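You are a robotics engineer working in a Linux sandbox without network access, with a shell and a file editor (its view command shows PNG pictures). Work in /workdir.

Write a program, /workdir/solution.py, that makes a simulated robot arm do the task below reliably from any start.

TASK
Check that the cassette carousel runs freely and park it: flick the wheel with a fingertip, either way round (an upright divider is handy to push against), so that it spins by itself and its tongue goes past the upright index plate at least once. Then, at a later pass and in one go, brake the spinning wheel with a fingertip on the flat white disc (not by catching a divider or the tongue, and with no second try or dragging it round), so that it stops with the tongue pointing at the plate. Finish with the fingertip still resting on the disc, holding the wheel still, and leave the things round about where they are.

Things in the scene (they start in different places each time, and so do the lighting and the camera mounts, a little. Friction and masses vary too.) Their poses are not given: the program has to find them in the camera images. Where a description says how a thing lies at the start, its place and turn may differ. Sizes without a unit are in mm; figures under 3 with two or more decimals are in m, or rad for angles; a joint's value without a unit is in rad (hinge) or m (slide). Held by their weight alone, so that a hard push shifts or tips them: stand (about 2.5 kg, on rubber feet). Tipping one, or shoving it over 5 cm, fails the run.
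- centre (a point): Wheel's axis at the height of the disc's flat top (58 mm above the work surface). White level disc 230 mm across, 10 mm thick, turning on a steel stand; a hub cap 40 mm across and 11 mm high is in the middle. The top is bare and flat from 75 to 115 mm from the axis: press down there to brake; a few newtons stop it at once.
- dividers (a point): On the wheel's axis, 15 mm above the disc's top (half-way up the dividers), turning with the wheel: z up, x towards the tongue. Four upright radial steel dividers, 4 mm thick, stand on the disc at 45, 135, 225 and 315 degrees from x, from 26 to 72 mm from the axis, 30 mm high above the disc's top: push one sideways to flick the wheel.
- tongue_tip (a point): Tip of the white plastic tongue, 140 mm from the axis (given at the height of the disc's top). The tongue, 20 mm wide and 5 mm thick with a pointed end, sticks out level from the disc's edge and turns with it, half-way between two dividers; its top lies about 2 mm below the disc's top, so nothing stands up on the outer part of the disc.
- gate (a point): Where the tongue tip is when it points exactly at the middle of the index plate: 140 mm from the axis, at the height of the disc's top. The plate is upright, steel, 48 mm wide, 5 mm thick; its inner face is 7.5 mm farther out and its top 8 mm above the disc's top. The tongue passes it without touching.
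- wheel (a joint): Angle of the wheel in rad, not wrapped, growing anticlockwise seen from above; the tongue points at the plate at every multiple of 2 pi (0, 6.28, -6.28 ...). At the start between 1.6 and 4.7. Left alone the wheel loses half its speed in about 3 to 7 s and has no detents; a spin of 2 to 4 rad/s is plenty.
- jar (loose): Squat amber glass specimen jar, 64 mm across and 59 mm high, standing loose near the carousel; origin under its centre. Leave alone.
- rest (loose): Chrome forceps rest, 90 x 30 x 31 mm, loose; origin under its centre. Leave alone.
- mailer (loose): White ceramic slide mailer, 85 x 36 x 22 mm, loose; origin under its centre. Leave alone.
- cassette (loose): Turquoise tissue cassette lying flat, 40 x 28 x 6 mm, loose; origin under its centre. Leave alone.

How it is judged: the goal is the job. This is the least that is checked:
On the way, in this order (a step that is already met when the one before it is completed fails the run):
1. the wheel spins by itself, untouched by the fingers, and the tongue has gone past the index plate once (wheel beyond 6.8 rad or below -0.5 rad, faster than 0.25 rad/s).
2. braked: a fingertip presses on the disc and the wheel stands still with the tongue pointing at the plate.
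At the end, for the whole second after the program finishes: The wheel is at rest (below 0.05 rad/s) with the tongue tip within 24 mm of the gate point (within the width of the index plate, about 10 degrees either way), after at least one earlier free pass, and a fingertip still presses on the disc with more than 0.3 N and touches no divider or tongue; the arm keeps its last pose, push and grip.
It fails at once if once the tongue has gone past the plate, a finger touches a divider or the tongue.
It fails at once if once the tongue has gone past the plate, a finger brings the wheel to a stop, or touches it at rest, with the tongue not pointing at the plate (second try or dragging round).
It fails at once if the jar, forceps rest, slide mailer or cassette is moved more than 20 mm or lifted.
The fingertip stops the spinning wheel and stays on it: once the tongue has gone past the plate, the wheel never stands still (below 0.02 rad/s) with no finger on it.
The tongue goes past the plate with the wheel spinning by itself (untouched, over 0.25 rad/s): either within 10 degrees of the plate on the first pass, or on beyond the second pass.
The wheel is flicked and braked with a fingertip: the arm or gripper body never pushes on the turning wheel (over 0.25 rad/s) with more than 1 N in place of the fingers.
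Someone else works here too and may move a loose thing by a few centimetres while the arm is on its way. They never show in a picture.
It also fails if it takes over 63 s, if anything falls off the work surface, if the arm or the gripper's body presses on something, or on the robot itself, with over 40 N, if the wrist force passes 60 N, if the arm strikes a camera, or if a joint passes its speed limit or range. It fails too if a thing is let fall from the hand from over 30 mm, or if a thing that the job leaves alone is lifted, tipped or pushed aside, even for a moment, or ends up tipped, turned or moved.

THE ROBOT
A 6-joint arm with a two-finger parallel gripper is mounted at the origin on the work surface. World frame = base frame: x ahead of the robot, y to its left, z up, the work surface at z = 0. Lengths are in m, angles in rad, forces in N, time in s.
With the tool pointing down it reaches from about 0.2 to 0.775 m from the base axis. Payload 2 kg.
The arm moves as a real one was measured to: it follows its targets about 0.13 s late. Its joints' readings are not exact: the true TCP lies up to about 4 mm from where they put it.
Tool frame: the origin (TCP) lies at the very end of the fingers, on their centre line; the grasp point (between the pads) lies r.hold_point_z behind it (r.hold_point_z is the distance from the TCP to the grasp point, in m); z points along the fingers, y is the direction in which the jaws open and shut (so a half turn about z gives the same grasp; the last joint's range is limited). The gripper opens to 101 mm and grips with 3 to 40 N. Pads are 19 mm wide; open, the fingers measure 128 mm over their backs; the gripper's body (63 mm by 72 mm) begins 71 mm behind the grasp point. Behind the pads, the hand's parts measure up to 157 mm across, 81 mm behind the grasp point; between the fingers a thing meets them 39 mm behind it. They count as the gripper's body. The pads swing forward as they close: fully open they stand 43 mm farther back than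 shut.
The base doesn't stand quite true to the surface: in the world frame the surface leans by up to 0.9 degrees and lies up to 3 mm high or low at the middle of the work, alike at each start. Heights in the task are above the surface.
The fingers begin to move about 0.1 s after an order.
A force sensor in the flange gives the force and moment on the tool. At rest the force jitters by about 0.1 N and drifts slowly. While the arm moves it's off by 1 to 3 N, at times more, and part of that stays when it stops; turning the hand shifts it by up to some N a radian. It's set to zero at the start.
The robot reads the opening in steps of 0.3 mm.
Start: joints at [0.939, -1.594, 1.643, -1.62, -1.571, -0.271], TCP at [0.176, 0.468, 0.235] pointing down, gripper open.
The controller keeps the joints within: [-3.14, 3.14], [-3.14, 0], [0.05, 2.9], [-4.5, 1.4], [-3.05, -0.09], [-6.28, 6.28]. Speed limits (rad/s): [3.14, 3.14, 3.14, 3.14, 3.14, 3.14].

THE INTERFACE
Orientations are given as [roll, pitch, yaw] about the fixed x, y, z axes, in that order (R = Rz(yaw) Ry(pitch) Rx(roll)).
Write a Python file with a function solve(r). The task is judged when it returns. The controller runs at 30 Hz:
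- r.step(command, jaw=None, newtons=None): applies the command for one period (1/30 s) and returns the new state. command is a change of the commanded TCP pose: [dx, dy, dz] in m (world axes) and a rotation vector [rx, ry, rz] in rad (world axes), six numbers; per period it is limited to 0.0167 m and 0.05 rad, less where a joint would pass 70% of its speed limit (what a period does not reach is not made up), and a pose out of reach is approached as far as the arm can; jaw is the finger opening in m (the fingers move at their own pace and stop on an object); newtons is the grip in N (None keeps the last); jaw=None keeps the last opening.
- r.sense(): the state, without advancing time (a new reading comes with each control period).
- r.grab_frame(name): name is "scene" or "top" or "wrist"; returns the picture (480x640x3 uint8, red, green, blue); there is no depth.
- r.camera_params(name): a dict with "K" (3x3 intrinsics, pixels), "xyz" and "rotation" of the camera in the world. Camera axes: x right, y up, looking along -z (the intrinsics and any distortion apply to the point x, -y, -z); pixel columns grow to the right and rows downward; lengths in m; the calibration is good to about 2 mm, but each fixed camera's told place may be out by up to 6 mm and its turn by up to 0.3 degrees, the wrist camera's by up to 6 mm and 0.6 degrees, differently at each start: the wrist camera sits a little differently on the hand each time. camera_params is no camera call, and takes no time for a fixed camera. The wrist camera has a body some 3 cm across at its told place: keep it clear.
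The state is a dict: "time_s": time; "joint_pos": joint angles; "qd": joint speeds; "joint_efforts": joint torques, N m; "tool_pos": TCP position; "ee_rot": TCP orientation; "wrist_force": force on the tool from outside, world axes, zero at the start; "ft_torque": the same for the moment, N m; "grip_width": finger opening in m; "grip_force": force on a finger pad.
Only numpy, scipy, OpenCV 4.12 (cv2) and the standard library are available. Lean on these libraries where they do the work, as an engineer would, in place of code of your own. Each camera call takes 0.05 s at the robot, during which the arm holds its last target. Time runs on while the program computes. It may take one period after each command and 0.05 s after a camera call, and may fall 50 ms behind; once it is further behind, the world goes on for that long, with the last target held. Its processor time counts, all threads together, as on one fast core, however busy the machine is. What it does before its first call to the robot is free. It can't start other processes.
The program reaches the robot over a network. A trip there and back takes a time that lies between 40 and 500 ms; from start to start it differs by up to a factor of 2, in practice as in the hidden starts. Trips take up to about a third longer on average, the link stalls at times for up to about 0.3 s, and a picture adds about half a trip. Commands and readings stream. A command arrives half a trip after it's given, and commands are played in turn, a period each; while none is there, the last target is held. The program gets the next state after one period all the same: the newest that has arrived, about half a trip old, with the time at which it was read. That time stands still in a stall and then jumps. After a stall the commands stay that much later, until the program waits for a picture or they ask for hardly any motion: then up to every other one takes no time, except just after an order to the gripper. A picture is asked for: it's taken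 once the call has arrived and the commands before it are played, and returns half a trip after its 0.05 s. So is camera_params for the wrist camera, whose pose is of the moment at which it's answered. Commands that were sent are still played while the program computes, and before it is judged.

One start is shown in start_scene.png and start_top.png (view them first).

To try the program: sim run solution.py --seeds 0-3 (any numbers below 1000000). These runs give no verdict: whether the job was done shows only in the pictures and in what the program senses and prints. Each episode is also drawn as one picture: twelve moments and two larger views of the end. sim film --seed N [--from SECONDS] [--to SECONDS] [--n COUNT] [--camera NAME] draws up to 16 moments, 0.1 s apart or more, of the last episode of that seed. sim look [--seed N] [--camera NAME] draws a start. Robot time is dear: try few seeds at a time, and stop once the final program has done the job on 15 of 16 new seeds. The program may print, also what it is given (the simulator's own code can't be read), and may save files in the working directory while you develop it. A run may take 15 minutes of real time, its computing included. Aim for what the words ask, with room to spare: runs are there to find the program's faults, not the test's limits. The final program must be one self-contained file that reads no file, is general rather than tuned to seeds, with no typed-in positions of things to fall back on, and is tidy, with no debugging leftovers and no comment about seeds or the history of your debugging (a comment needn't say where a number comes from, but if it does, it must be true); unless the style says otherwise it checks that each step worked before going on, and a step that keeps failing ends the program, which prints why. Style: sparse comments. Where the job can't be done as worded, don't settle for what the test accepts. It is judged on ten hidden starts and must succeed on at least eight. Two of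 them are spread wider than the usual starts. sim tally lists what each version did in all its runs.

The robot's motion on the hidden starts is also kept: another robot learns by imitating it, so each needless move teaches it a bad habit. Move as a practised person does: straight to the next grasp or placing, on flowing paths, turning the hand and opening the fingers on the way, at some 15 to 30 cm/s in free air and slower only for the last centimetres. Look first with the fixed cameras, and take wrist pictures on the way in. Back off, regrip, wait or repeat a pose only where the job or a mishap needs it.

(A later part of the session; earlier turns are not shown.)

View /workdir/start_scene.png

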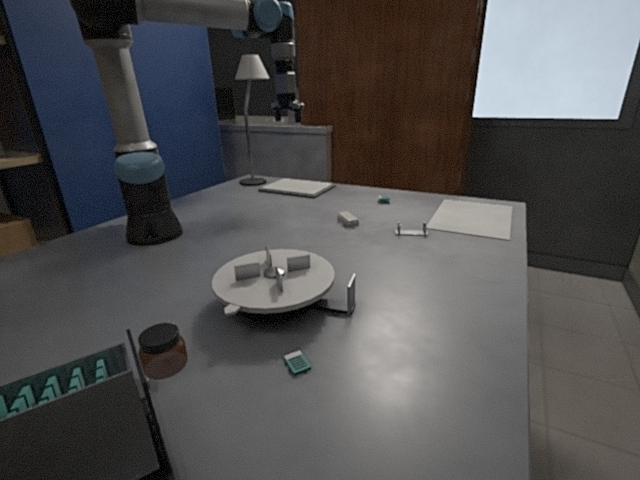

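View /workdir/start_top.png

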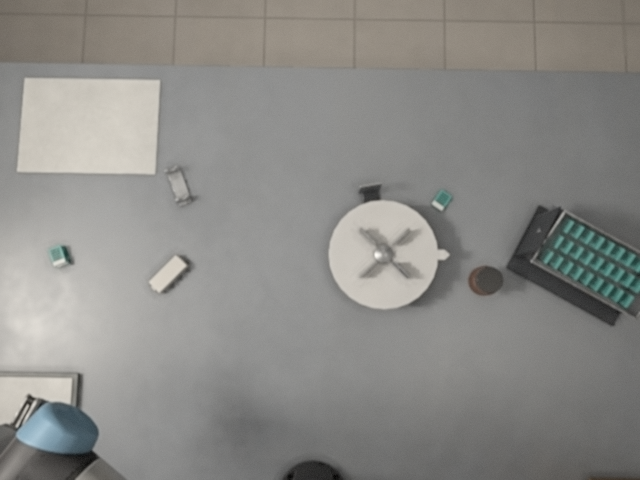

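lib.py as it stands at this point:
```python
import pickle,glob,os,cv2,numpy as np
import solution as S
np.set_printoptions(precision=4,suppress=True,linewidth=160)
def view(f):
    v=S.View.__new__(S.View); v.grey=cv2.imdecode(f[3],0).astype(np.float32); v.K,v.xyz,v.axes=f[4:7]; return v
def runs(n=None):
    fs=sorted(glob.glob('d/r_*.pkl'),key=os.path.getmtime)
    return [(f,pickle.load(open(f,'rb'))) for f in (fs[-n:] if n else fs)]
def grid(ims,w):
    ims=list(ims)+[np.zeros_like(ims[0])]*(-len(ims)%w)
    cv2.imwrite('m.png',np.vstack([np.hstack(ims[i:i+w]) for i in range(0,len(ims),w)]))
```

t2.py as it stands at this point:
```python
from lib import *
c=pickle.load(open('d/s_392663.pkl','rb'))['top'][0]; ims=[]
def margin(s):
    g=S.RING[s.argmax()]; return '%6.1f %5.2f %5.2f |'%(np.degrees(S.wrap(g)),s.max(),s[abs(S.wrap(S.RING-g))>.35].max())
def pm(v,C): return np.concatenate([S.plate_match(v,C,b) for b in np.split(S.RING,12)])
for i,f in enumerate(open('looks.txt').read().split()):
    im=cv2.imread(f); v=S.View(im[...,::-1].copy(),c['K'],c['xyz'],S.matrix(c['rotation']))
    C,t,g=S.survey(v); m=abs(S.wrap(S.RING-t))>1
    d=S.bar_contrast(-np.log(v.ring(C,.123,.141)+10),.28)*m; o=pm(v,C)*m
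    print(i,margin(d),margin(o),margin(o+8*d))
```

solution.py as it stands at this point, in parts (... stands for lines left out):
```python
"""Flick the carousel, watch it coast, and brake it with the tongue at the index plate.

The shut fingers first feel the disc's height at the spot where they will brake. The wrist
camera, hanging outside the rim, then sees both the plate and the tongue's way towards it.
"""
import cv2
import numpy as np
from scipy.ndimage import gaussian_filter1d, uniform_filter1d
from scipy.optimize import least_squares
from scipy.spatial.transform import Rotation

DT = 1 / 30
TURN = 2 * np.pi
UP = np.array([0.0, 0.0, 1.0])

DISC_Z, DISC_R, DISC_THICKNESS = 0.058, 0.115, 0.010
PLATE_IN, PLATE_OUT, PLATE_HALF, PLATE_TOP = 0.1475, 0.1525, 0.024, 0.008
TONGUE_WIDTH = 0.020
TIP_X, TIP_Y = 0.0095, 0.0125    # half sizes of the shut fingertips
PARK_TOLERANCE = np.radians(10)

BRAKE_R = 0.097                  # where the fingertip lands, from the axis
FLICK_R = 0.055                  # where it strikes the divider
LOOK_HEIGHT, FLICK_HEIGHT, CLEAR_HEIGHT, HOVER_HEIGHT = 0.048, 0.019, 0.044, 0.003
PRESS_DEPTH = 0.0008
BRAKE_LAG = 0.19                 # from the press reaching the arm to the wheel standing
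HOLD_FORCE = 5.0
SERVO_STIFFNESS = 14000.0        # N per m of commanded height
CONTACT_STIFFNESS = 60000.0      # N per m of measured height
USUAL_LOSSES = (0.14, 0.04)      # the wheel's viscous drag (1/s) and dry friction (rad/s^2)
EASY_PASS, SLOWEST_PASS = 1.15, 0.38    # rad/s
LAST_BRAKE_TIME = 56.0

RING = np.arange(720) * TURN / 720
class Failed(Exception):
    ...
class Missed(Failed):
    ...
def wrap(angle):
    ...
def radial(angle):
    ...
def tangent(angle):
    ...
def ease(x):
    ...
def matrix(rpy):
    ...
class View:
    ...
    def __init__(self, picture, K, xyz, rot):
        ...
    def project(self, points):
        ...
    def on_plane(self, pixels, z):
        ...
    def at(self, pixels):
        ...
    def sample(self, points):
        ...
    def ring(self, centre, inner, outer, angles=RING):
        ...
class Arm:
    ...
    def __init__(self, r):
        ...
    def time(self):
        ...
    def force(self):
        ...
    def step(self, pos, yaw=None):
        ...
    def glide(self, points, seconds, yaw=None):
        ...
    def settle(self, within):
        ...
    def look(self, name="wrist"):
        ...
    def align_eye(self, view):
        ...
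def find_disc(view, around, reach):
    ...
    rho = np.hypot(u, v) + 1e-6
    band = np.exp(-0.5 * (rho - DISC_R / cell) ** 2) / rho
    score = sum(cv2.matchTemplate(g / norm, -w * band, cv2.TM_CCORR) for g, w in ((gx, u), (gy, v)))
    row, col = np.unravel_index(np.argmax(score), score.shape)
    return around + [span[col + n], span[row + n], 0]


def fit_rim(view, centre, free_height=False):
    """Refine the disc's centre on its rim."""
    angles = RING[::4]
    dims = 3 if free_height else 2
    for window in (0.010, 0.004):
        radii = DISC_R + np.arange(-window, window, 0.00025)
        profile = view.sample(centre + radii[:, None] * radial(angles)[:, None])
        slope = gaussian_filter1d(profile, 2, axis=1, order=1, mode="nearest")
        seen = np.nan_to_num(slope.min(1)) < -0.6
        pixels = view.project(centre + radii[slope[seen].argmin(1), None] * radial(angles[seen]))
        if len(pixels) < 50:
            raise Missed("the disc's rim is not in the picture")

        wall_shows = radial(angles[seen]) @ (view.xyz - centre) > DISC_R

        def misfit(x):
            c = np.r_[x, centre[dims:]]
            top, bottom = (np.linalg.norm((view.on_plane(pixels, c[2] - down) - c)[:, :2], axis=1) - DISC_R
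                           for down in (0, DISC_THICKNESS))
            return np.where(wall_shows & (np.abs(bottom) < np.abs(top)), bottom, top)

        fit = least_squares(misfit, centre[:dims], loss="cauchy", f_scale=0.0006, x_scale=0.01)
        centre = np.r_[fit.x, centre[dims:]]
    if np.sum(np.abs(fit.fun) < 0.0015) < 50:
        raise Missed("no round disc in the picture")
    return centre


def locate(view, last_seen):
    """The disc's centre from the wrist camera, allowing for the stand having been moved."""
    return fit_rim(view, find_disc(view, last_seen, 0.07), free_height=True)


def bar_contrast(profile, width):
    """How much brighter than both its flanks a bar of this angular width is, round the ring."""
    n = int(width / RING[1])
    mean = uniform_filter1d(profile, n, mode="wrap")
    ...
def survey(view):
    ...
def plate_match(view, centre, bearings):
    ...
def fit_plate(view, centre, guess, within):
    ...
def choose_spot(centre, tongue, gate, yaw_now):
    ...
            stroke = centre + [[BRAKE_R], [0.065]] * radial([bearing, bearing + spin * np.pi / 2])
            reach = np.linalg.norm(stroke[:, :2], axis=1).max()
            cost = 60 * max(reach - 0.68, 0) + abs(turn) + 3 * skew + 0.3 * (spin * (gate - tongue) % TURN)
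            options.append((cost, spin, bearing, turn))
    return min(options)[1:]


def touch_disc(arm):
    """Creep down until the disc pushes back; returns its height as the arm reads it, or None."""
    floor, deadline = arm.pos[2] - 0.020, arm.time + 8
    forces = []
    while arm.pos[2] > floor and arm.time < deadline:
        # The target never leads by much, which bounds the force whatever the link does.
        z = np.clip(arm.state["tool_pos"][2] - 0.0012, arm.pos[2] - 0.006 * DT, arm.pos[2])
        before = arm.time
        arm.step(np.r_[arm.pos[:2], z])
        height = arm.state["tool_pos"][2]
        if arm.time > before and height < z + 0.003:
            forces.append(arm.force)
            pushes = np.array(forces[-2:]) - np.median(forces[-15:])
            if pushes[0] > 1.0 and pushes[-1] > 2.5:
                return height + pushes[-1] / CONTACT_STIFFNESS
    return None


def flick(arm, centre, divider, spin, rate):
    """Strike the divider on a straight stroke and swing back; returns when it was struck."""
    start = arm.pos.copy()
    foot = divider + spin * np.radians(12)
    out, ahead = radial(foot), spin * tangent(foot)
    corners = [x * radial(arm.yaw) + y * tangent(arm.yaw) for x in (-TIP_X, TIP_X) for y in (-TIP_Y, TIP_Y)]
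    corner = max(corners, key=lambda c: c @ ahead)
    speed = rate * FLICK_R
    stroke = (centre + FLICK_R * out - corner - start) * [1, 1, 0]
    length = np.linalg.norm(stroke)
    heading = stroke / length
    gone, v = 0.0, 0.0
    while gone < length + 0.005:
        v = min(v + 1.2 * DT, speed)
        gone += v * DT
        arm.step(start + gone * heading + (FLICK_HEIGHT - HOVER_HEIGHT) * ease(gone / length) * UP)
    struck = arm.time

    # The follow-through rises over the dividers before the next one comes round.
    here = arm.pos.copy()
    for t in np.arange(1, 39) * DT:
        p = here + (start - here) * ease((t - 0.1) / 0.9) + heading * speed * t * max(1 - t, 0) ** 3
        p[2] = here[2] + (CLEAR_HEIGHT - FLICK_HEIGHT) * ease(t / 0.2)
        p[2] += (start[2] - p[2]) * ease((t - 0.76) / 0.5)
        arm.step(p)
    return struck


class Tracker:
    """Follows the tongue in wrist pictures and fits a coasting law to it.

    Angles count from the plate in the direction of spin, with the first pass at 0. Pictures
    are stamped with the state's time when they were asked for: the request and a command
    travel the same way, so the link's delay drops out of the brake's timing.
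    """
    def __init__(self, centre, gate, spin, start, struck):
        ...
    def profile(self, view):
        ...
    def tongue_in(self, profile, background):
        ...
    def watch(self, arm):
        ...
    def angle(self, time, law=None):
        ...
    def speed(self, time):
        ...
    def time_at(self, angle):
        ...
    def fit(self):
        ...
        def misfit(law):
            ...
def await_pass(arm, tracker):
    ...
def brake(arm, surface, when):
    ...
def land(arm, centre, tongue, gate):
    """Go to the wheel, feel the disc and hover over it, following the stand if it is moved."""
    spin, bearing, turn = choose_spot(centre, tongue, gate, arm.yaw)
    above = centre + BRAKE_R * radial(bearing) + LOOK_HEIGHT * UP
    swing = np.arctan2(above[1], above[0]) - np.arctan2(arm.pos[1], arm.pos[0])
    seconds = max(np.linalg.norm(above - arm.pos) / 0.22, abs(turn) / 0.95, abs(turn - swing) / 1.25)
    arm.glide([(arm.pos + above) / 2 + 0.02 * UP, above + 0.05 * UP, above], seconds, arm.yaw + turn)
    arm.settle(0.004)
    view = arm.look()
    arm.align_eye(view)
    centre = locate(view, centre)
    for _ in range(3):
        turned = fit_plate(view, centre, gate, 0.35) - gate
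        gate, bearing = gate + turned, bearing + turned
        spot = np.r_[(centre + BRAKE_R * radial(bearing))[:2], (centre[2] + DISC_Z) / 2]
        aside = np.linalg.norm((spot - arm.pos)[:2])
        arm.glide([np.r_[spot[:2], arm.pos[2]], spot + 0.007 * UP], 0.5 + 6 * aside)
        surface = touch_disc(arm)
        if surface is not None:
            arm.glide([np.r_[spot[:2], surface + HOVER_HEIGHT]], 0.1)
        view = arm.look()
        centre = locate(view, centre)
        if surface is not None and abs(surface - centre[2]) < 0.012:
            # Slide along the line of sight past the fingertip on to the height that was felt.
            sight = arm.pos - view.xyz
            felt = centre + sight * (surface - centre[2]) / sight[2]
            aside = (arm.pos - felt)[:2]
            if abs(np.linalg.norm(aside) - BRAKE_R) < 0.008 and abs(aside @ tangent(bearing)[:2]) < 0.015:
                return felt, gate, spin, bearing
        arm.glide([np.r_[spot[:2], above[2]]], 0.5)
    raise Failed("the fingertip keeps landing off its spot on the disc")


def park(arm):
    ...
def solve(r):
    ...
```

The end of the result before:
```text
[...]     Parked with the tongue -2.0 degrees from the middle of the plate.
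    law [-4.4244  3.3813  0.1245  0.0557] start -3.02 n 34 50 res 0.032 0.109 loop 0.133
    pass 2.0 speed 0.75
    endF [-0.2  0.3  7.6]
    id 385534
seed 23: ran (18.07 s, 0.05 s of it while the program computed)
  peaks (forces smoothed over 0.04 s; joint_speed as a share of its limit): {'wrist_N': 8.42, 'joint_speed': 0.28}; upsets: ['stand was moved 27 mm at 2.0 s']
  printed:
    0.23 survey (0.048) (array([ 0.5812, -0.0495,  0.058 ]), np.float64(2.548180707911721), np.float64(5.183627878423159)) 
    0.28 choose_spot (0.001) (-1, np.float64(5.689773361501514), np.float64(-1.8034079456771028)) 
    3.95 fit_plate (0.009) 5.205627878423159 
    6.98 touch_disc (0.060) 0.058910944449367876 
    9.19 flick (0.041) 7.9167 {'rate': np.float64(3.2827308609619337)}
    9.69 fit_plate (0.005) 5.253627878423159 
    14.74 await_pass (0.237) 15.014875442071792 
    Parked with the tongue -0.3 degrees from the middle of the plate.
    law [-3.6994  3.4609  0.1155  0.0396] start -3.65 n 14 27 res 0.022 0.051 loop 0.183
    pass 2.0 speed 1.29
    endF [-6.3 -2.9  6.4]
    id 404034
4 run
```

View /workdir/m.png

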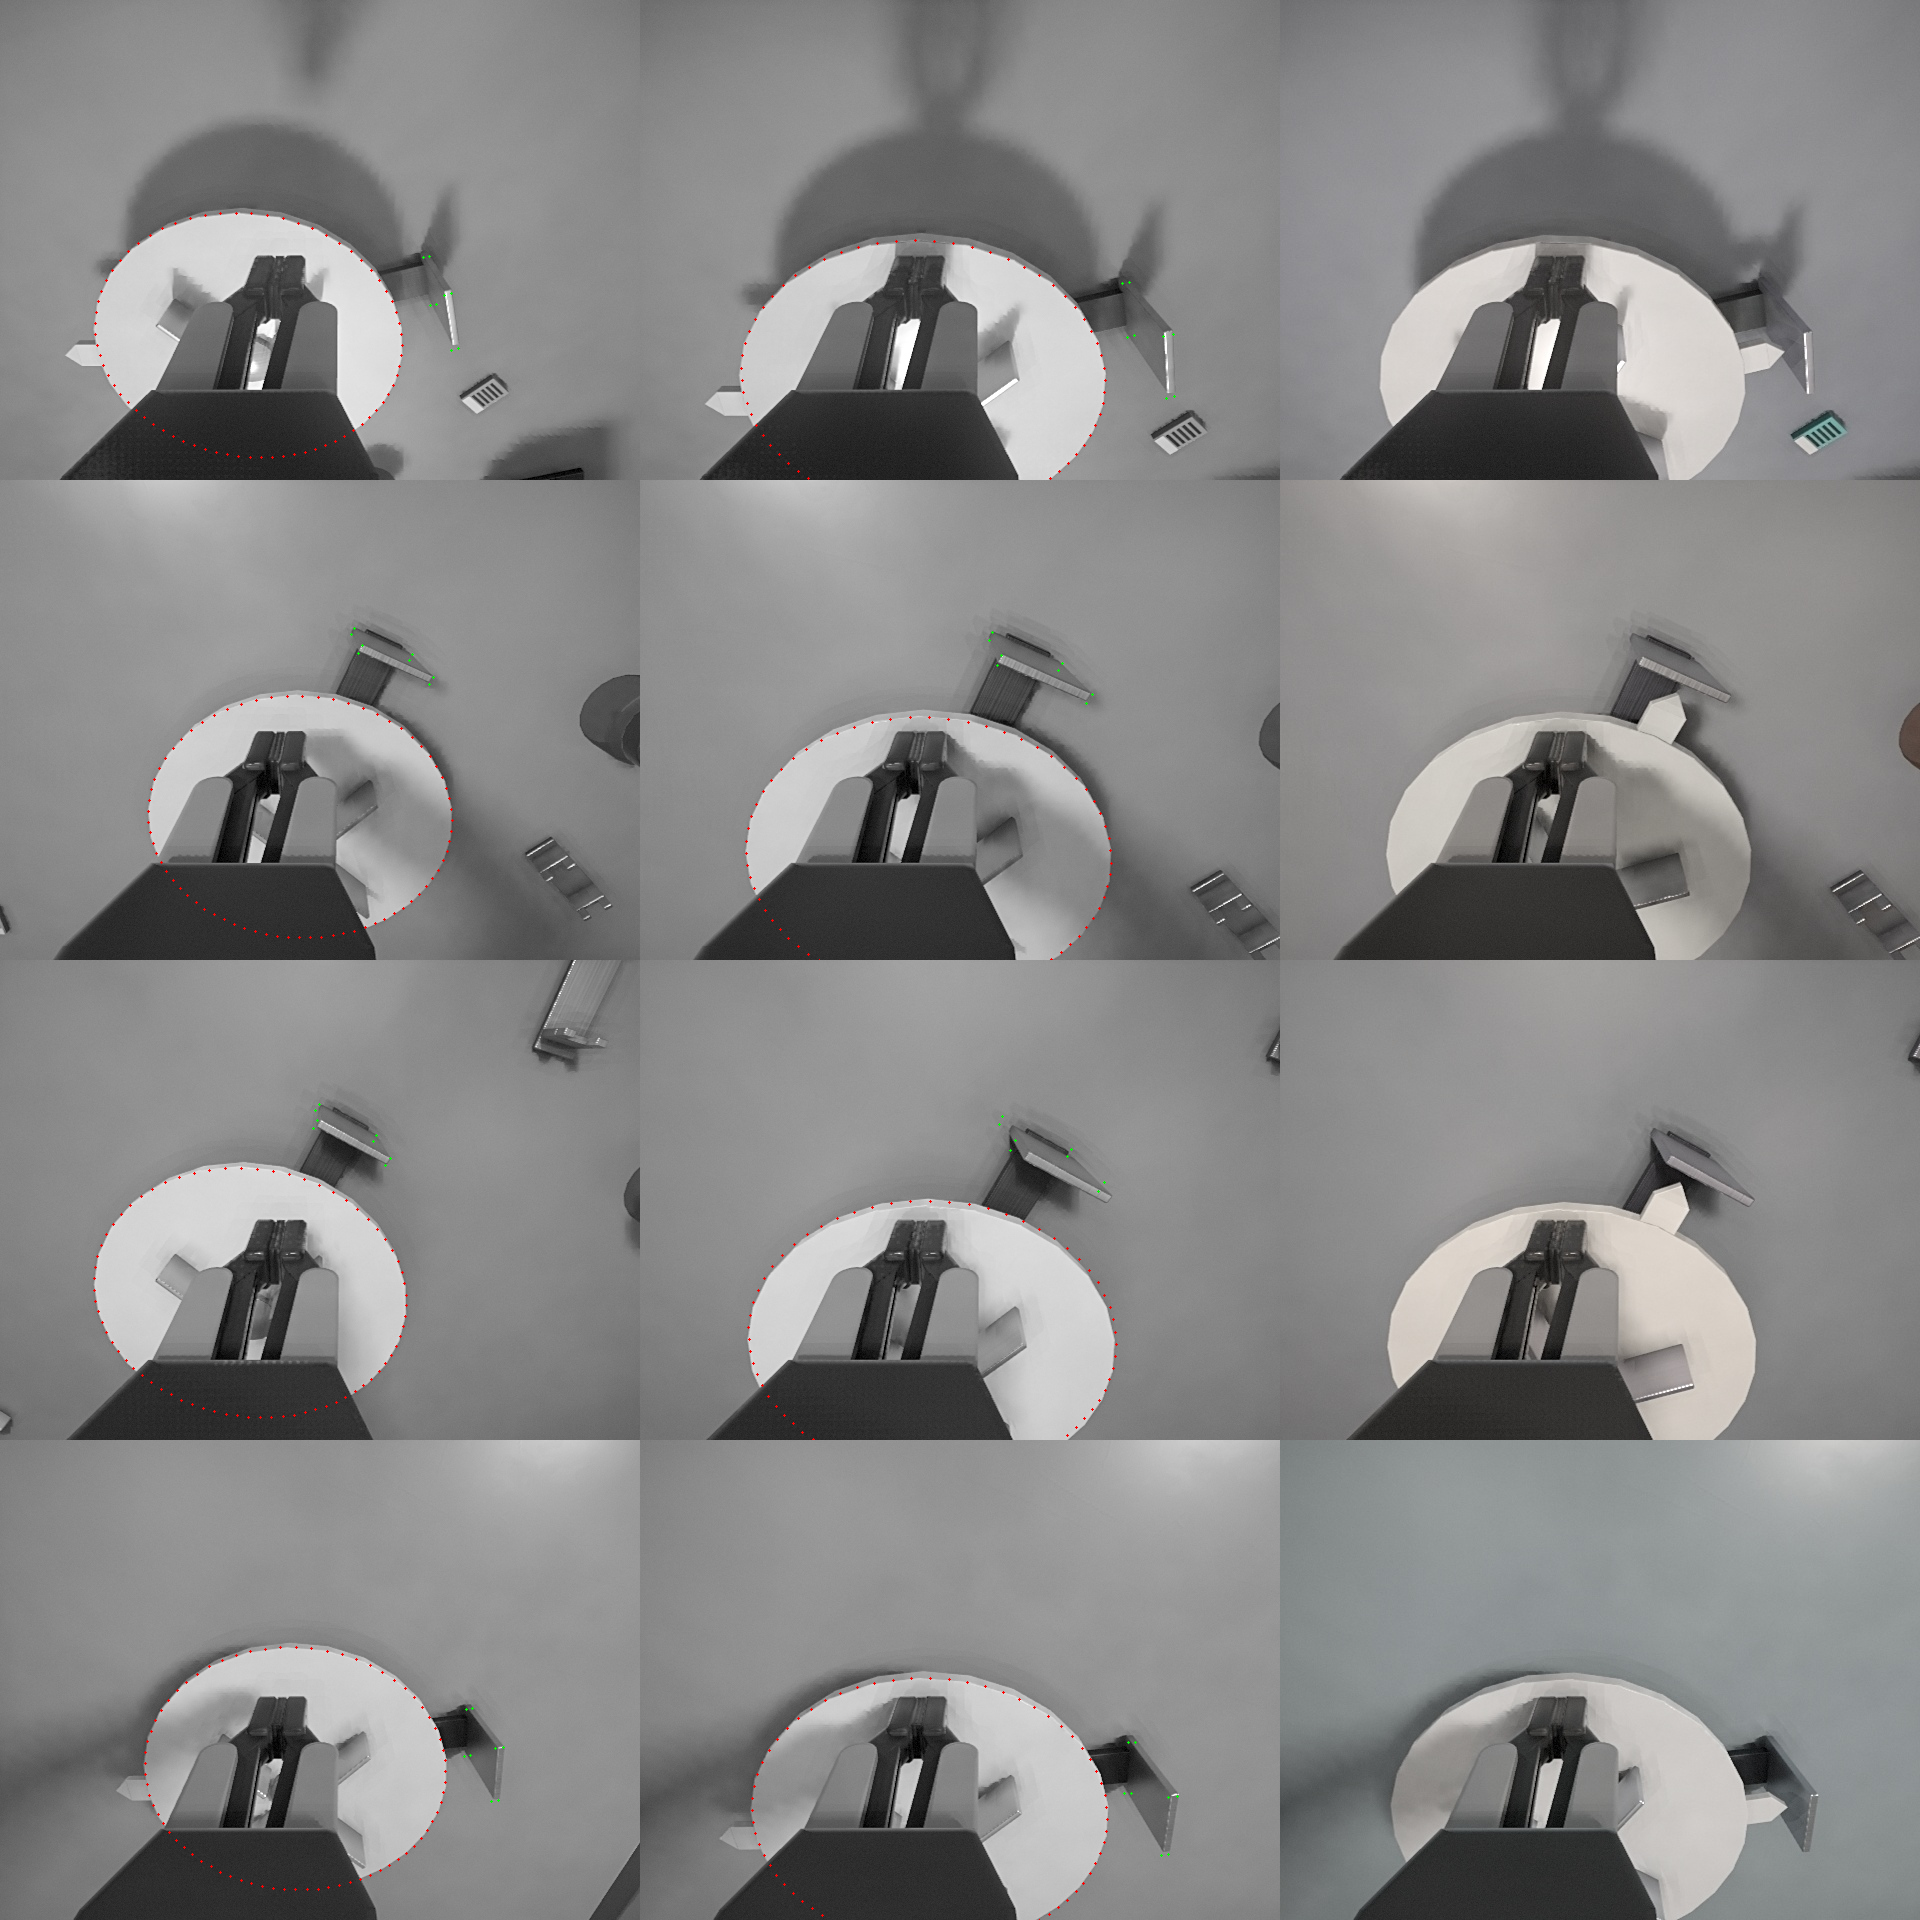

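```bash
cd /workdir; python3 - <<'E'
s=open('solution.py').read()
def between(a,b,new):
    global s
    i=s.index(a); j=s.index(b,i); s=s[:i]+new+s[j:]
between("def fit_rim","def locate",'''def fit_rim(view, centre, free_height=False):
    """Refine the disc's centre on its rim.

    Where the disc's side wall faces the camera, the edge found may be its top or its bottom,
    so that part of the rim only joins in once the fit is close.
    """
    dims = 3 if free_height else 2
    for window, with_wall in ((0.012, False), (0.006, True)):
        spokes = radial(RING[::4])
        wall_shows = spokes @ (view.xyz - centre) > DISC_R + 0.01
        radii = DISC_R + np.arange(-window, window, 0.00025)
        profile = view.sample(centre + radii[:, None] * spokes[:, None])
        slope = gaussian_filter1d(profile, 2, axis=1, order=1, mode="nearest")
        seen = (np.nan_to_num(slope.min(1)) < -0.6) & (with_wall | ~wall_shows)
        if seen.sum() < 25:
            raise Missed("the disc's rim is not in the picture")
        pixels = view.project(centre + radii[slope[seen].argmin(1), None] * spokes[seen])

        def misfit(x):
            c = np.r_[x, centre[dims:]]
            top, bottom = (np.linalg.norm((view.on_plane(pixels, c[2] - down) - c)[:, :2], axis=1) - DISC_R
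                           for down in (0, DISC_THICKNESS))
            return np.where(wall_shows[seen] & (np.abs(bottom) < np.abs(top)), bottom, top)

        fit = least_squares(misfit, centre[:dims], loss="cauchy", f_scale=0.0006, x_scale=0.01)
        centre = np.r_[fit.x, centre[dims:]]
    if np.sum(np.abs(fit.fun) < 0.0015) < 50:
        raise Missed("no round disc in the picture")
    return centre


''')
open('solution.py','w').write(s)
E
cat > t4.py <<'E'
from lib import *
g_=np.random.default_rng(0)
for f,O in runs():
    if 'trk' not in O: continue
    ev={e[0]:e for e in O['ev']}; C=O['trk']['centre']; g=O['trk']['bearings'][0]; C0=ev['survey'][3][0]
    out=[];cs=[]
    for i in [1,1,1,2,2]+list(range(3,12,2)):
        v=view(O['fr'][i]); c2=S.locate(v,C0+np.r_[g_.uniform(-.02,.02,2),g_.uniform(-.007,.007)]); cs.append(c2); out.append(np.degrees(S.fit_plate(v,c2,g,.35)-g))
    cs=np.array(cs)*1e3
    print(f,'top',np.degrees(S.wrap(ev['survey'][3][2]-g)).round(1),np.round(out,1),np.abs(cs-np.median(cs,0)).max(0).round(1))
O=pickle.load(open('d/r_385534.pkl','rb')); ev={e[0]:e for e in O['ev']}
for l in O['log'][ev['touch_disc'][2]:ev['flick'][2]][:50]: print(l[0],l[1][:3],l[2],l[3].round(1))
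T=S.Tracker.__new__(S.Tracker); T.__dict__=O['trk']; t,a=T.sightings.T; print(np.c_[t,a,S.wrap(a-T.angle(t))].round(3).T); print(np.subtract(T.answered,T.asked))
E
python3 t4.py
```

```text
d/r_405699.pkl top -2.8 [-0.8 -0.8 -0.8 -0.8 -0.8 -0.8 -0.8 -0.8 -0.8 -0.8] [0.4 0.9 1.7]
d/r_392663.pkl top -2.5 [ 0.6  1.3  0.6  0.2  0.2  0.2  0.2  0.6  0.6 -0.5] [1.1 0.9 2.4]
d/r_415529.pkl top -0.9 [-0.5 -0.5 -0.5  0.9  0.9 -0.5 -0.5 -0.5  0.9 -0.5] [0.6 0.4 1.8]
d/r_418075.pkl top -1.9 [-2.2 -2.2 -2.2 -0.1 -0.1 -0.8 -0.8 -0.8 -0.8  0.2] [0.2 0.7 1.2]
d/r_400734.pkl top 0.1 [-0.8 -0.8 -0.8 -0.1 -0.1 -0.1 -0.1  0.2  2.3 -0.1] [ 6.4 10.2  9.6]
d/r_388232.pkl top 0.5 [0.2 0.2 0.2 0.2 0.2 0.2 0.2 0.2 0.2 0.2] [0.5 0.4 1.5]
d/r_413614.pkl top 1.1 [-0.1 -0.1 -0.1 -0.1 -0.1 -0.1 -0.1 -0.1 -0.1 -0.1] [0.2 0.6 1.3]
d/r_412962.pkl top -0.9 [-0.1 -0.1 -0.1 -0.5 -0.5 -0.5 -0.5 -0.5 -0.5 -0.5] [0.6 0.1 1.8]
d/r_404034.pkl top -4.0 [-2.9 -2.9 -2.9 -3.2 -3.2 -3.2 -3.2 -3.2 -3.2 -3.2] [0.9 0.2 0.8]
d/r_385534.pkl top 0.1 [ 1.6  1.6  1.6 -0.1  0.2  0.2  0.2  1.6  0.2  0.2] [0.7 3.3 1.6]
4.2667 [0.     0.     0.0011] [0.5644 0.0748 0.0612] [ 0.5 -0.   5.3]
4.3083 [0.    0.    0.002] [0.5645 0.0748 0.0611] [0.5 0.4 7.4]
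4.3333 [0.     0.     0.0011] [0.5646 0.0748 0.0611] [0.7 0.6 8.5]
4.5167 [ 0.0008 -0.001   0.    ] [0.5643 0.0747 0.0632] [0.3 0.1 0.1]
4.5417 [ 0.0017 -0.0021  0.0002] [0.5643 0.0747 0.0636] [0.1 0.  0. ]
4.5833 [ 0.0025 -0.0031  0.0005] [0.5643 0.0747 0.0639] [-0.2 -0.7 -0.2]
4.6167 [ 0.0033 -0.0042  0.0011] [0.5644 0.0745 0.0641] [-0.3 -0.2 -0.4]
4.65 [ 0.0036 -0.0045  0.0016] [0.5648 0.0741 0.0642] [-0.5  0.2  0.2]
4.675 [ 0.0036 -0.0045  0.0019] [0.5653 0.0734 0.0643] [-0.8  0.8  0.1]
4.6917 [ 0.0036 -0.0045  0.0021] [0.5658 0.0728 0.0644] [-0.2  0.4  0.1]
4.6917 [ 0.0036 -0.0045  0.0021] [0.5658 0.0728 0.0644] [-0.2  0.4  0.1]
4.6917 [ 0.0036 -0.0045  0.002 ] [0.5658 0.0728 0.0644] [-0.2  0.4  0.1]
4.6917 [ 0.0036 -0.0045  0.0018] [0.5658 0.0728 0.0644] [-0.2  0.4  0.1]
4.6917 [ 0.0036 -0.0045  0.0014] [0.5658 0.0728 0.0644] [-0.2  0.4  0.1]
4.6917 [ 0.0036 -0.0045  0.0009] [0.5658 0.0728 0.0644] [-0.2  0.4  0.1]
4.6917 [ 0.0036 -0.0045  0.0003] [0.5658 0.0728 0.0644] [-0.2  0.4  0.1]
4.6917 [ 0.0036 -0.0045  0.    ] [0.5658 0.0728 0.0644] [-0.2  0.4  0.1]
4.9833 [ 0.0032 -0.004   0.0019] [0.5792 0.0559 0.0693] [ 0.6 -0.4  0.4]
5.0167 [ 0.0026 -0.0032  0.0046] [0.5794 0.0557 0.0694] [ 0.5 -0.4  0.5]
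5.05 [ 0.002  -0.0025  0.006 ] [0.5796 0.0554 0.0695] [-0.4  0.8 -0.4]
5.0833 [ 0.0013 -0.0016  0.006 ] [0.5805 0.0543 0.07  ] [-0.5  0.8 -1.1]
5.1167 [ 0.0005 -0.0007  0.0046] [0.5823 0.0521 0.0711] [-0.4  1.  -0.4]
5.15 [-0.0002  0.0002  0.0019] [0.5848 0.0491 0.0724] [-0.9  0.  -0.6]
5.1833 [-0.0008  0.001   0.    ] [0.5877 0.0455 0.0741] [-1.2  0.1 -0.8]
5.2083 [-0.0014  0.0017  0.    ] [0.5901 0.0426 0.0753] [-0.4 -0.  -0.1]
5.2417 [-0.0018  0.0023  0.    ] [0.5935 0.0384 0.0769] [-0.   0.   0.5]
5.275 [-0.0022  0.0028  0.    ] [0.5965 0.0349 0.0778] [ 0.3  3.2 -2.5]
5.3167 [-0.0026  0.0032  0.    ] [0.601  0.0291 0.079 ] [ 0.5  0.4 -1.2]
5.35 [-0.0028  0.0036  0.    ] [0.6045 0.0246 0.0801] [ 0.6 -0.6 -0.8]
5.3833 [-0.003   0.0038  0.    ] [0.6075 0.0205 0.082 ] [ 0.4 -0.7 -0.8]
5.4167 [-0.0032  0.004   0.    ] [0.6103 0.0169 0.085 ] [ 0.4 -0.8 -0.9]
5.45 [-0.0033  0.0041  0.    ] [0.6127 0.0139 0.089 ] [ 0.5 -1.1 -0.6]
5.4833 [-0.0033  0.0042  0.    ] [0.6146 0.0116 0.0934] [ 1.4 -1.1  0.6]
5.5167 [-0.0033  0.0042  0.    ] [0.616  0.01   0.0974] [ 1.1 -1.2  1.3]
5.55 [-0.0033  0.0041  0.    ] [0.6167 0.0093 0.1004] [ 1.4 -0.9  1.3]
5.5833 [-0.0032  0.004   0.    ] [0.6166 0.0095 0.1023] [ 0.8 -1.   1.1]
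5.6167 [-0.003   0.0038  0.    ] [0.6158 0.0103 0.1035] [ 0.9 -1.   1.5]
5.65 [-0.0029  0.0036  0.    ] [0.6145 0.0118 0.1041] [ 0.9 -1.2  0.2]
5.6833 [-0.0026  0.0033  0.    ] [0.6129 0.0139 0.1046] [ 0.  -1.6  0.4]
5.7167 [-0.0024  0.003  -0.    ] [0.6108 0.0165 0.1048] [ 0.7 -1.4  0.1]
5.75 [-0.0021  0.0027 -0.0007] [0.6084 0.0195 0.105 ] [ 1.2 -0.8  0.6]
5.7833 [-0.0019  0.0023 -0.0016] [0.6057 0.0229 0.1051] [-0.4 -0.9  0.1]
5.8083 [-0.0016  0.0019 -0.0024] [0.6035 0.0256 0.1051] [ 0.5 -1.7  0.1]
5.85 [-0.0012  0.0015 -0.003 ] [0.5998 0.0303 0.1052] [ 0.6 -1.5  0.2]
5.8833 [-0.0009  0.0011 -0.0035] [0.5966 0.0343 0.1052] [ 0.6 -1.   0.8]
5.9083 [-0.0005  0.0007 -0.0039] [0.5942 0.0373 0.1052] [ 1.2 -0.6  0.8]
5.95 [-0.0002  0.0002 -0.004 ] [0.5902 0.0423 0.1053] [ 0.5 -0.3 -0. ]
5.975 [ 0.      0.     -0.0041] [0.5879 0.0453 0.1053] [-0.2 -1.   0.1]
6.0083 [ 0.     0.    -0.004] [0.5848 0.0492 0.1053] [-0.5  0.4 -0.2]
6.05 [ 0.      0.     -0.0037] [0.5811 0.0538 0.1053] [ 0.  -0.4  0.5]
[[ 7.517  7.65   7.779  7.912  8.05   8.179  8.317  8.454  8.587  8.721  8.85   8.983  9.121  9.258 11.    11.138 11.283 11.425 11.562 11.696 11.821 11.946
  12.075 12.208 12.346 12.488 12.625 12.767 12.904 13.038 13.171 13.304 13.442 13.575]
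 [ 3.32   3.648  3.949  4.246  4.542  4.843  5.149  5.406  5.69   5.934  6.186  0.14   0.375  0.593  3.176  3.351  3.534  3.731  3.888  4.045  4.193  4.337
   4.49   4.621  4.765  4.909  5.044  5.175  5.306  5.428  5.555  5.664  5.777  5.882]
 [-0.109 -0.078 -0.059 -0.047 -0.038 -0.002  0.026  0.013  0.039  0.032  0.044  0.039  0.031  0.01  -0.022 -0.024 -0.024 -0.    -0.007 -0.006 -0.     0.004
   0.016  0.005  0.006  0.006  0.005 -0.001  0.001  0.     0.007  0.    -0.003 -0.009]]
[0.125  0.125  0.125  0.2667 0.1333 0.1333 0.125  0.1417 0.1333 0.125  0.15   0.125  0.1417 0.125  0.1333 0.1334 0.1416 0.1334 0.1333 0.1333 0.1167 0.15
 0.125  0.15   0.1333 0.1334 0.1166 0.1417 0.1333 0.1417 0.1333 0.1417 0.15   0.1333 0.1417 0.125  0.125  0.125  0.1333 0.1334 0.1416 0.1417 0.1333 0.15
 0.125  0.1417 0.125  0.1417 0.1333 0.1333]
```

```bash
cd /workdir; cat > t5.py <<'E'
from lib import *
g_=np.random.default_rng(1); ims=[]
for f,O in runs():
    if 'trk' not in O: continue
    ev={e[0]:e for e in O['ev']}; C=O['trk']['centre']; g=O['trk']['bearings'][0]; C0=ev['survey'][3][0]
    cs=[];idx=[1,2]+list(range(3,13))
    for i in idx:
        v=view(O['fr'][i]); cs.append([S.locate(v,C0+np.r_[g_.uniform(-.02,.02,2),g_.uniform(-.007,.007)]) for _ in range(4)])
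    cs=np.array(cs); m=np.median(cs[2:].reshape(-1,3),0); d=np.linalg.norm((cs-m)[...,:2],axis=2)*1e3
    print(f,((C-m)*1e3).round(1),d.max(1).round(1))
    if d.max()>2.5:
        i,j=np.unravel_index(d.argmax(),d.shape); v=view(O['fr'][idx[i]]); im=cv2.cvtColor(v.grey.astype(np.uint8),cv2.COLOR_GRAY2BGR)
        im=cv2.resize(im[160:],None,fx=1.5,fy=1.5)
        for c,col in((cs[i,j],(0,0,255)),(m,(0,255,0))):
            for p in v.project(c+.115*S.radial(S.RING[::10])): cv2.circle(im,tuple(np.int32((p+.5-[0,160])*1.5)),1,col,-1)
        ims.append(im)
    spin=np.sign(np.diff(O['trk']['bearings'][:2]))[0]
    if '385534' in f or '404034' in f:
        T=S.Tracker(m,g,spin,O['trk']['start'],O['trk']['struck']+(.45 if '385534' in f else 0))
        class A:
            def look(s): s.time=s.f[2]; return view(s.f)
        a=A()
        for fr in O['fr'][4:-1]: a.f=fr; a.time=fr[1]; T.watch(a)
        t,an=T.sightings.T; print(T.law,S.wrap(an-T.angle(t)).round(3))
if ims: grid(ims,2)
E
python3 t5.py
```

View /workdir/m.png

```text
d/r_405699.pkl [1.8 1.1 2. ] [1.4 0.8 0.1 0.1 0.1 0.1 0.2 0.1 0.4 0.1 0.1 0.2]
d/r_392663.pkl [-1.2 -0.1  1.4] [1.9 1.2 0.3 0.2 0.2 0.2 0.5 0.6 0.8 0.8 1.5 1.2]
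d/r_415529.pkl [-0.   0.1  0.3] [0.1 0.9 0.2 0.1 0.5 0.1 0.2 0.2 0.2 0.1 0.3 0.2]
d/r_418075.pkl [-0.  -0.  -0.1] [1.1 0.8 0.2 0.1 0.1 0.1 0.1 0.3 0.1 0.2 0.2 0.2]
d/r_400734.pkl [0.1 0.1 0. ] [ 1.7  1.8  3.3 15.8  0.1  0.1 11.8  0.1  0.1  0.1  0.1  1.2]
d/r_388232.pkl [ 0.1 -0.1 -0.2] [1.7 0.9 0.1 0.  0.1 0.  0.1 3.1 0.1 0.  0.  0.1]
d/r_413614.pkl [0.1 0.1 0. ] [0.9 1.  0.1 0.1 0.1 0.1 0.1 0.1 0.1 0.1 0.2 0.1]
d/r_412962.pkl [ 0.2 -0.1 -0.2] [1.1 1.1 0.  0.  0.  0.  0.1 0.  0.  0.1 0.  0. ]
d/r_404034.pkl [ 2.3 -1.6 -1. ] [1.5 1.2 0.  0.  0.1 0.  0.1 0.1 0.1 0.1 0.1 0.1]
[-3.6369  3.421   0.1129  0.0378] [ 0.018 -0.017 -0.002  0.006  0.023  0.031 -0.033 -0.017 -0.014  0.008  0.015 -0.002 -0.012  0.001]
d/r_385534.pkl [-0.1  3.1  0.1] [0.7 0.8 3.  0.1 3.1 3.1 0.  0.  0.1 0.1 0.  1.7]
[-3.1607  3.2789  0.1297  0.0589] [-0.045 -0.024 -0.014 -0.007 -0.016  0.011  0.027  0.005  0.024  0.009  0.015  0.007 -0.004 -0.014 -0.018 -0.015 -0.022  0.007  0.001 -0.     0.007  0.004
  0.018  0.009  0.003  0.001  0.002 -0.005 -0.001  0.001  0.007 -0.002 -0.003 -0.006]
```

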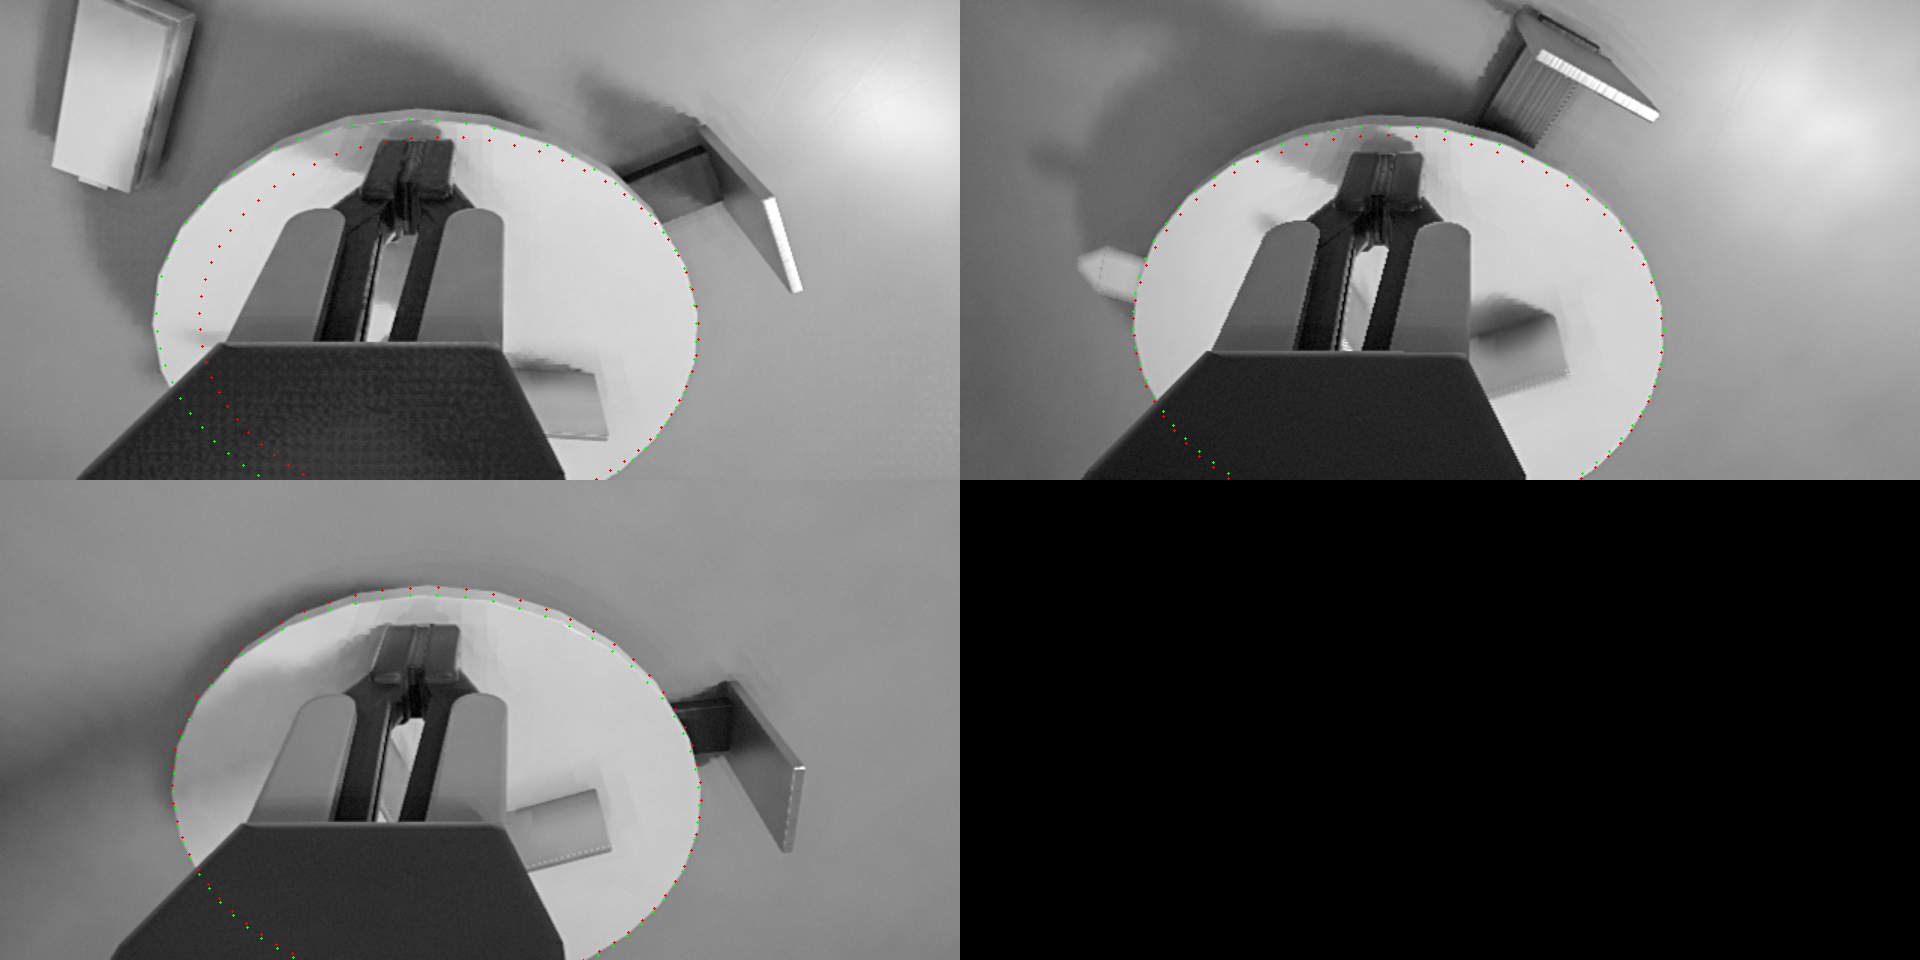

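```bash
cd /workdir; python3 - <<'E'
s=open('solution.py').read()
def rep(a,b):
    global s
    assert s.count(a)==1,a
    s=s.replace(a,b)
def between(a,b,new):
    global s
    i=s.index(a); j=s.index(b,i); s=s[:i]+new+s[j:]
between("def fit_rim","def locate",'''def fit_rim(view, centre, free_height=False):
    """Refine the disc's centre on the edges near its rim: a vote first, then least squares."""
    spokes = radial(RING[::4])
    radii = DISC_R + np.arange(-0.018, 0.018, 0.00025)
    points = centre + radii[:, None] * spokes[:, None]
    slope = gaussian_filter1d(view.sample(points), 2, axis=1, order=1, mode="nearest")
    edge = (slope < -0.5) & (slope == minimum_filter1d(slope, 13 if free_height else 41, axis=1))
    if edge.sum() < 50:
        raise Missed("the disc's rim is not in the picture")
    pixels = view.project(points[edge])
    # Where the disc's side wall faces the camera, an edge may be its top or its bottom.
    wall = spokes[np.nonzero(edge)[0]] @ (view.xyz - centre) > DISC_R + 0.01

    def misfit(xy, z):
        top, bottom = (cdist(xy, view.on_plane(pixels, z - down)[:, :2]) - DISC_R for down in (0, DISC_THICKNESS))
        return np.where(wall & (np.abs(bottom) < np.abs(top)), bottom, top)

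    span = np.arange(-8, 9) * 0.001
    grid = np.stack(np.meshgrid(span, span), -1).reshape(-1, 2)
    options = []
    for z in centre[2] + (1.5 * span if free_height else np.zeros(1)):
        xy = view.on_plane(view.project(centre), z)[:2] + grid
        votes = np.maximum(1 - np.abs(misfit(xy, z)) / 0.0015, 0).sum(1)
        options.append((votes.max(), *xy[votes.argmax()], z))
    best = np.array(max(options)[1:])
    fit = least_squares(lambda c: misfit([c[:2]], c[2] if free_height else best[2])[0],
                        best if free_height else best[:2], loss="cauchy", f_scale=0.0005, x_scale=0.01)
    if np.sum(np.abs(fit.fun) < 0.0015) < 50:
        raise Missed("no round disc in the picture")
    return np.r_[fit.x, best[len(fit.x):]]


''')
rep("import gaussian_filter1d, uniform_filter1d","import gaussian_filter1d, minimum_filter1d, uniform_filter1d")
rep("from scipy.spatial.transform","from scipy.spatial.distance import cdist\nfrom scipy.spatial.transform")
rep("""    struck = arm.time

    # The follow""","""
    # The follow""")
rep("""    gone, v = 0.0, 0.0
""","""    states = []
    gone, v = 0.0, 0.0
""")
rep("""ease(gone / length) * UP)
""","""ease(gone / length) * UP)
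        states.append(arm.state)
""")
between("    for t in np.arange(1, 39)","class Tracker",'''    for t in np.arange(1, 35) * DT:
        p = here + (start - here) * ease((t - 0.08) / 0.82) + heading * speed * t * max(1 - t / 0.9, 0) ** 3
        p[2] = here[2] + (CLEAR_HEIGHT - FLICK_HEIGHT) * ease(t / 0.2)
        p[2] += (start[2] - p[2]) * ease((t - 0.68) / 0.45)
        arm.step(p)
        states.append(arm.state)
    beyond = [s["time_s"] for s in states if (s["tool_pos"] - start) @ heading > length]
    if not beyond:
        raise Missed("the fingertip did not get to the divider")
    return beyond[0] - STRIKE_LEAD


''')
rep("HOLD_FORCE = 5.0\n","STRIKE_LEAD = 0.15               # from the pictures' clock to the state's, at the strike\nHOLD_FORCE = 5.0\n")
open('solution.py','w').write(s)
E
cat >> t5.py <<'E'
import time
t=time.process_time(); S.locate(view(O['fr'][1]),C0); print('locate s',time.process_time()-t)
for f,O in runs():
    if 'trk' not in O: continue
    ev={e[0]:e for e in O['ev']}; L=O['log'][ev['touch_disc'][2]+10:ev['flick'][2]]; F=np.array([l[3] for l in L]); n=np.linalg.norm(F-np.median(F,0),axis=1)
    k=O['trk']; print(f,'spike',n.max().round(1),round(L[n.argmax()][0]-k['struck'],3),'law start at',round((k['start']-k['law'][0])/k['law'][1],3),k['loop'].round(3))
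E
python3 t5.py; python3 t2.py | awk '{printf "%s:%s ", $1,$10}'
```

```text
d/r_405699.pkl [1.6 1.4 2.4] [1.5 0.8 0.1 0.1 0.1 0.5 0.6 0.1 0.2 0.1 0.1 0.2]
d/r_392663.pkl [-1.   0.5  0.8] [1.9 1.1 0.2 0.3 0.4 0.2 0.5 0.5 0.2 0.5 0.1 0.2]
d/r_415529.pkl [-0.2  0.1  0.2] [0.8 0.8 0.3 0.2 0.4 0.1 0.2 0.2 0.2 0.2 0.2 0.3]
d/r_418075.pkl [-0.1  0.3  0.1] [1.3 0.7 0.3 0.1 0.7 0.8 0.3 0.9 0.9 0.3 0.2 1. ]
d/r_400734.pkl [0.1 0.4 0.4] [1.9 1.6 0.6 1.  0.9 1.2 0.9 0.5 0.2 0.5 1.  0.7]
d/r_388232.pkl [-0.  -0.1 -0. ] [1.4 1.  0.1 0.1 0.1 0.1 0.1 0.2 0.1 0.1 0.1 0.1]
d/r_413614.pkl [-0.1  0.5  0.5] [1.3 1.1 0.1 0.3 0.1 0.1 0.3 0.3 0.3 0.5 0.5 0.2]
d/r_412962.pkl [ 0.   0.  -0.1] [1.  1.1 0.1 0.  0.  0.1 0.1 0.1 0.1 0.1 0.  0.1]
d/r_404034.pkl [ 2.1 -1.5 -0.7] [1.6 1.3 0.1 0.1 0.1 0.1 0.1 0.  0.1 0.1 0.1 0.1]
[-3.6499  3.4295  0.1133  0.0384] [ 0.018 -0.026 -0.008  0.004  0.021  0.033 -0.03  -0.01  -0.007  0.     0.016  0.001 -0.01  -0.   ]
d/r_385534.pkl [-0.3  3.1 -0.2] [0.8 0.8 0.1 0.1 0.  0.1 0.2 0.1 0.1 0.1 1.  0.1]
[-3.1608  3.2774  0.1285  0.0612] [-0.044 -0.019 -0.014 -0.007 -0.016  0.011  0.027  0.005  0.024  0.008  0.014  0.006 -0.005 -0.019 -0.015 -0.016 -0.014  0.006  0.    -0.001  0.007  0.004
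  0.018  0.009  0.003  0.001 -0.001 -0.005 -0.     0.002  0.008 -0.    -0.005 -0.008]
locate s 0.04205015600000195
d/r_405699.pkl spike 2.1 0.525 law start at -0.054 0.183
d/r_392663.pkl spike 15.7 0.033 law start at -0.035 0.175
d/r_415529.pkl spike 22.8 0.033 law start at -0.015 0.15
d/r_418075.pkl spike 12.1 0.033 law start at -0.012 0.15
d/r_400734.pkl spike 3.4 0.067 law start at -0.002 0.133
d/r_388232.pkl spike 15.0 0.092 law start at 0.024 0.15
d/r_413614.pkl spike 15.3 0.058 law start at 0.002 0.167
d/r_412962.pkl spike 23.1 0.1 law start at -0.004 0.158
d/r_404034.pkl spike 12.6 0.142 law start at 0.015 0.183
d/r_385534.pkl spike 4.5 0.583 law start at 0.416 0.133
0:-48.5 1:37.0 2:-17.0 3:3.0 4:-33.0 5:-10.0 6:-9.0 7:29.0 8:-32.0 9:-47.0 10:-26.5 11:13.0 12:-49.5 13:27.0 14:21.5 15:48.5 16:66.5 17:-12.0 18:-27.5 19:-44.5 20:18.5 21:-5.5 22:-39.0 23:-41.5 24:44.0 25:-19.0 26:63.5 27:69.5 28:-17.0 29:31.5 30:-3.0 31:-25.5 32:18.0 33:-7.5 34:24.0 35:50.5
```

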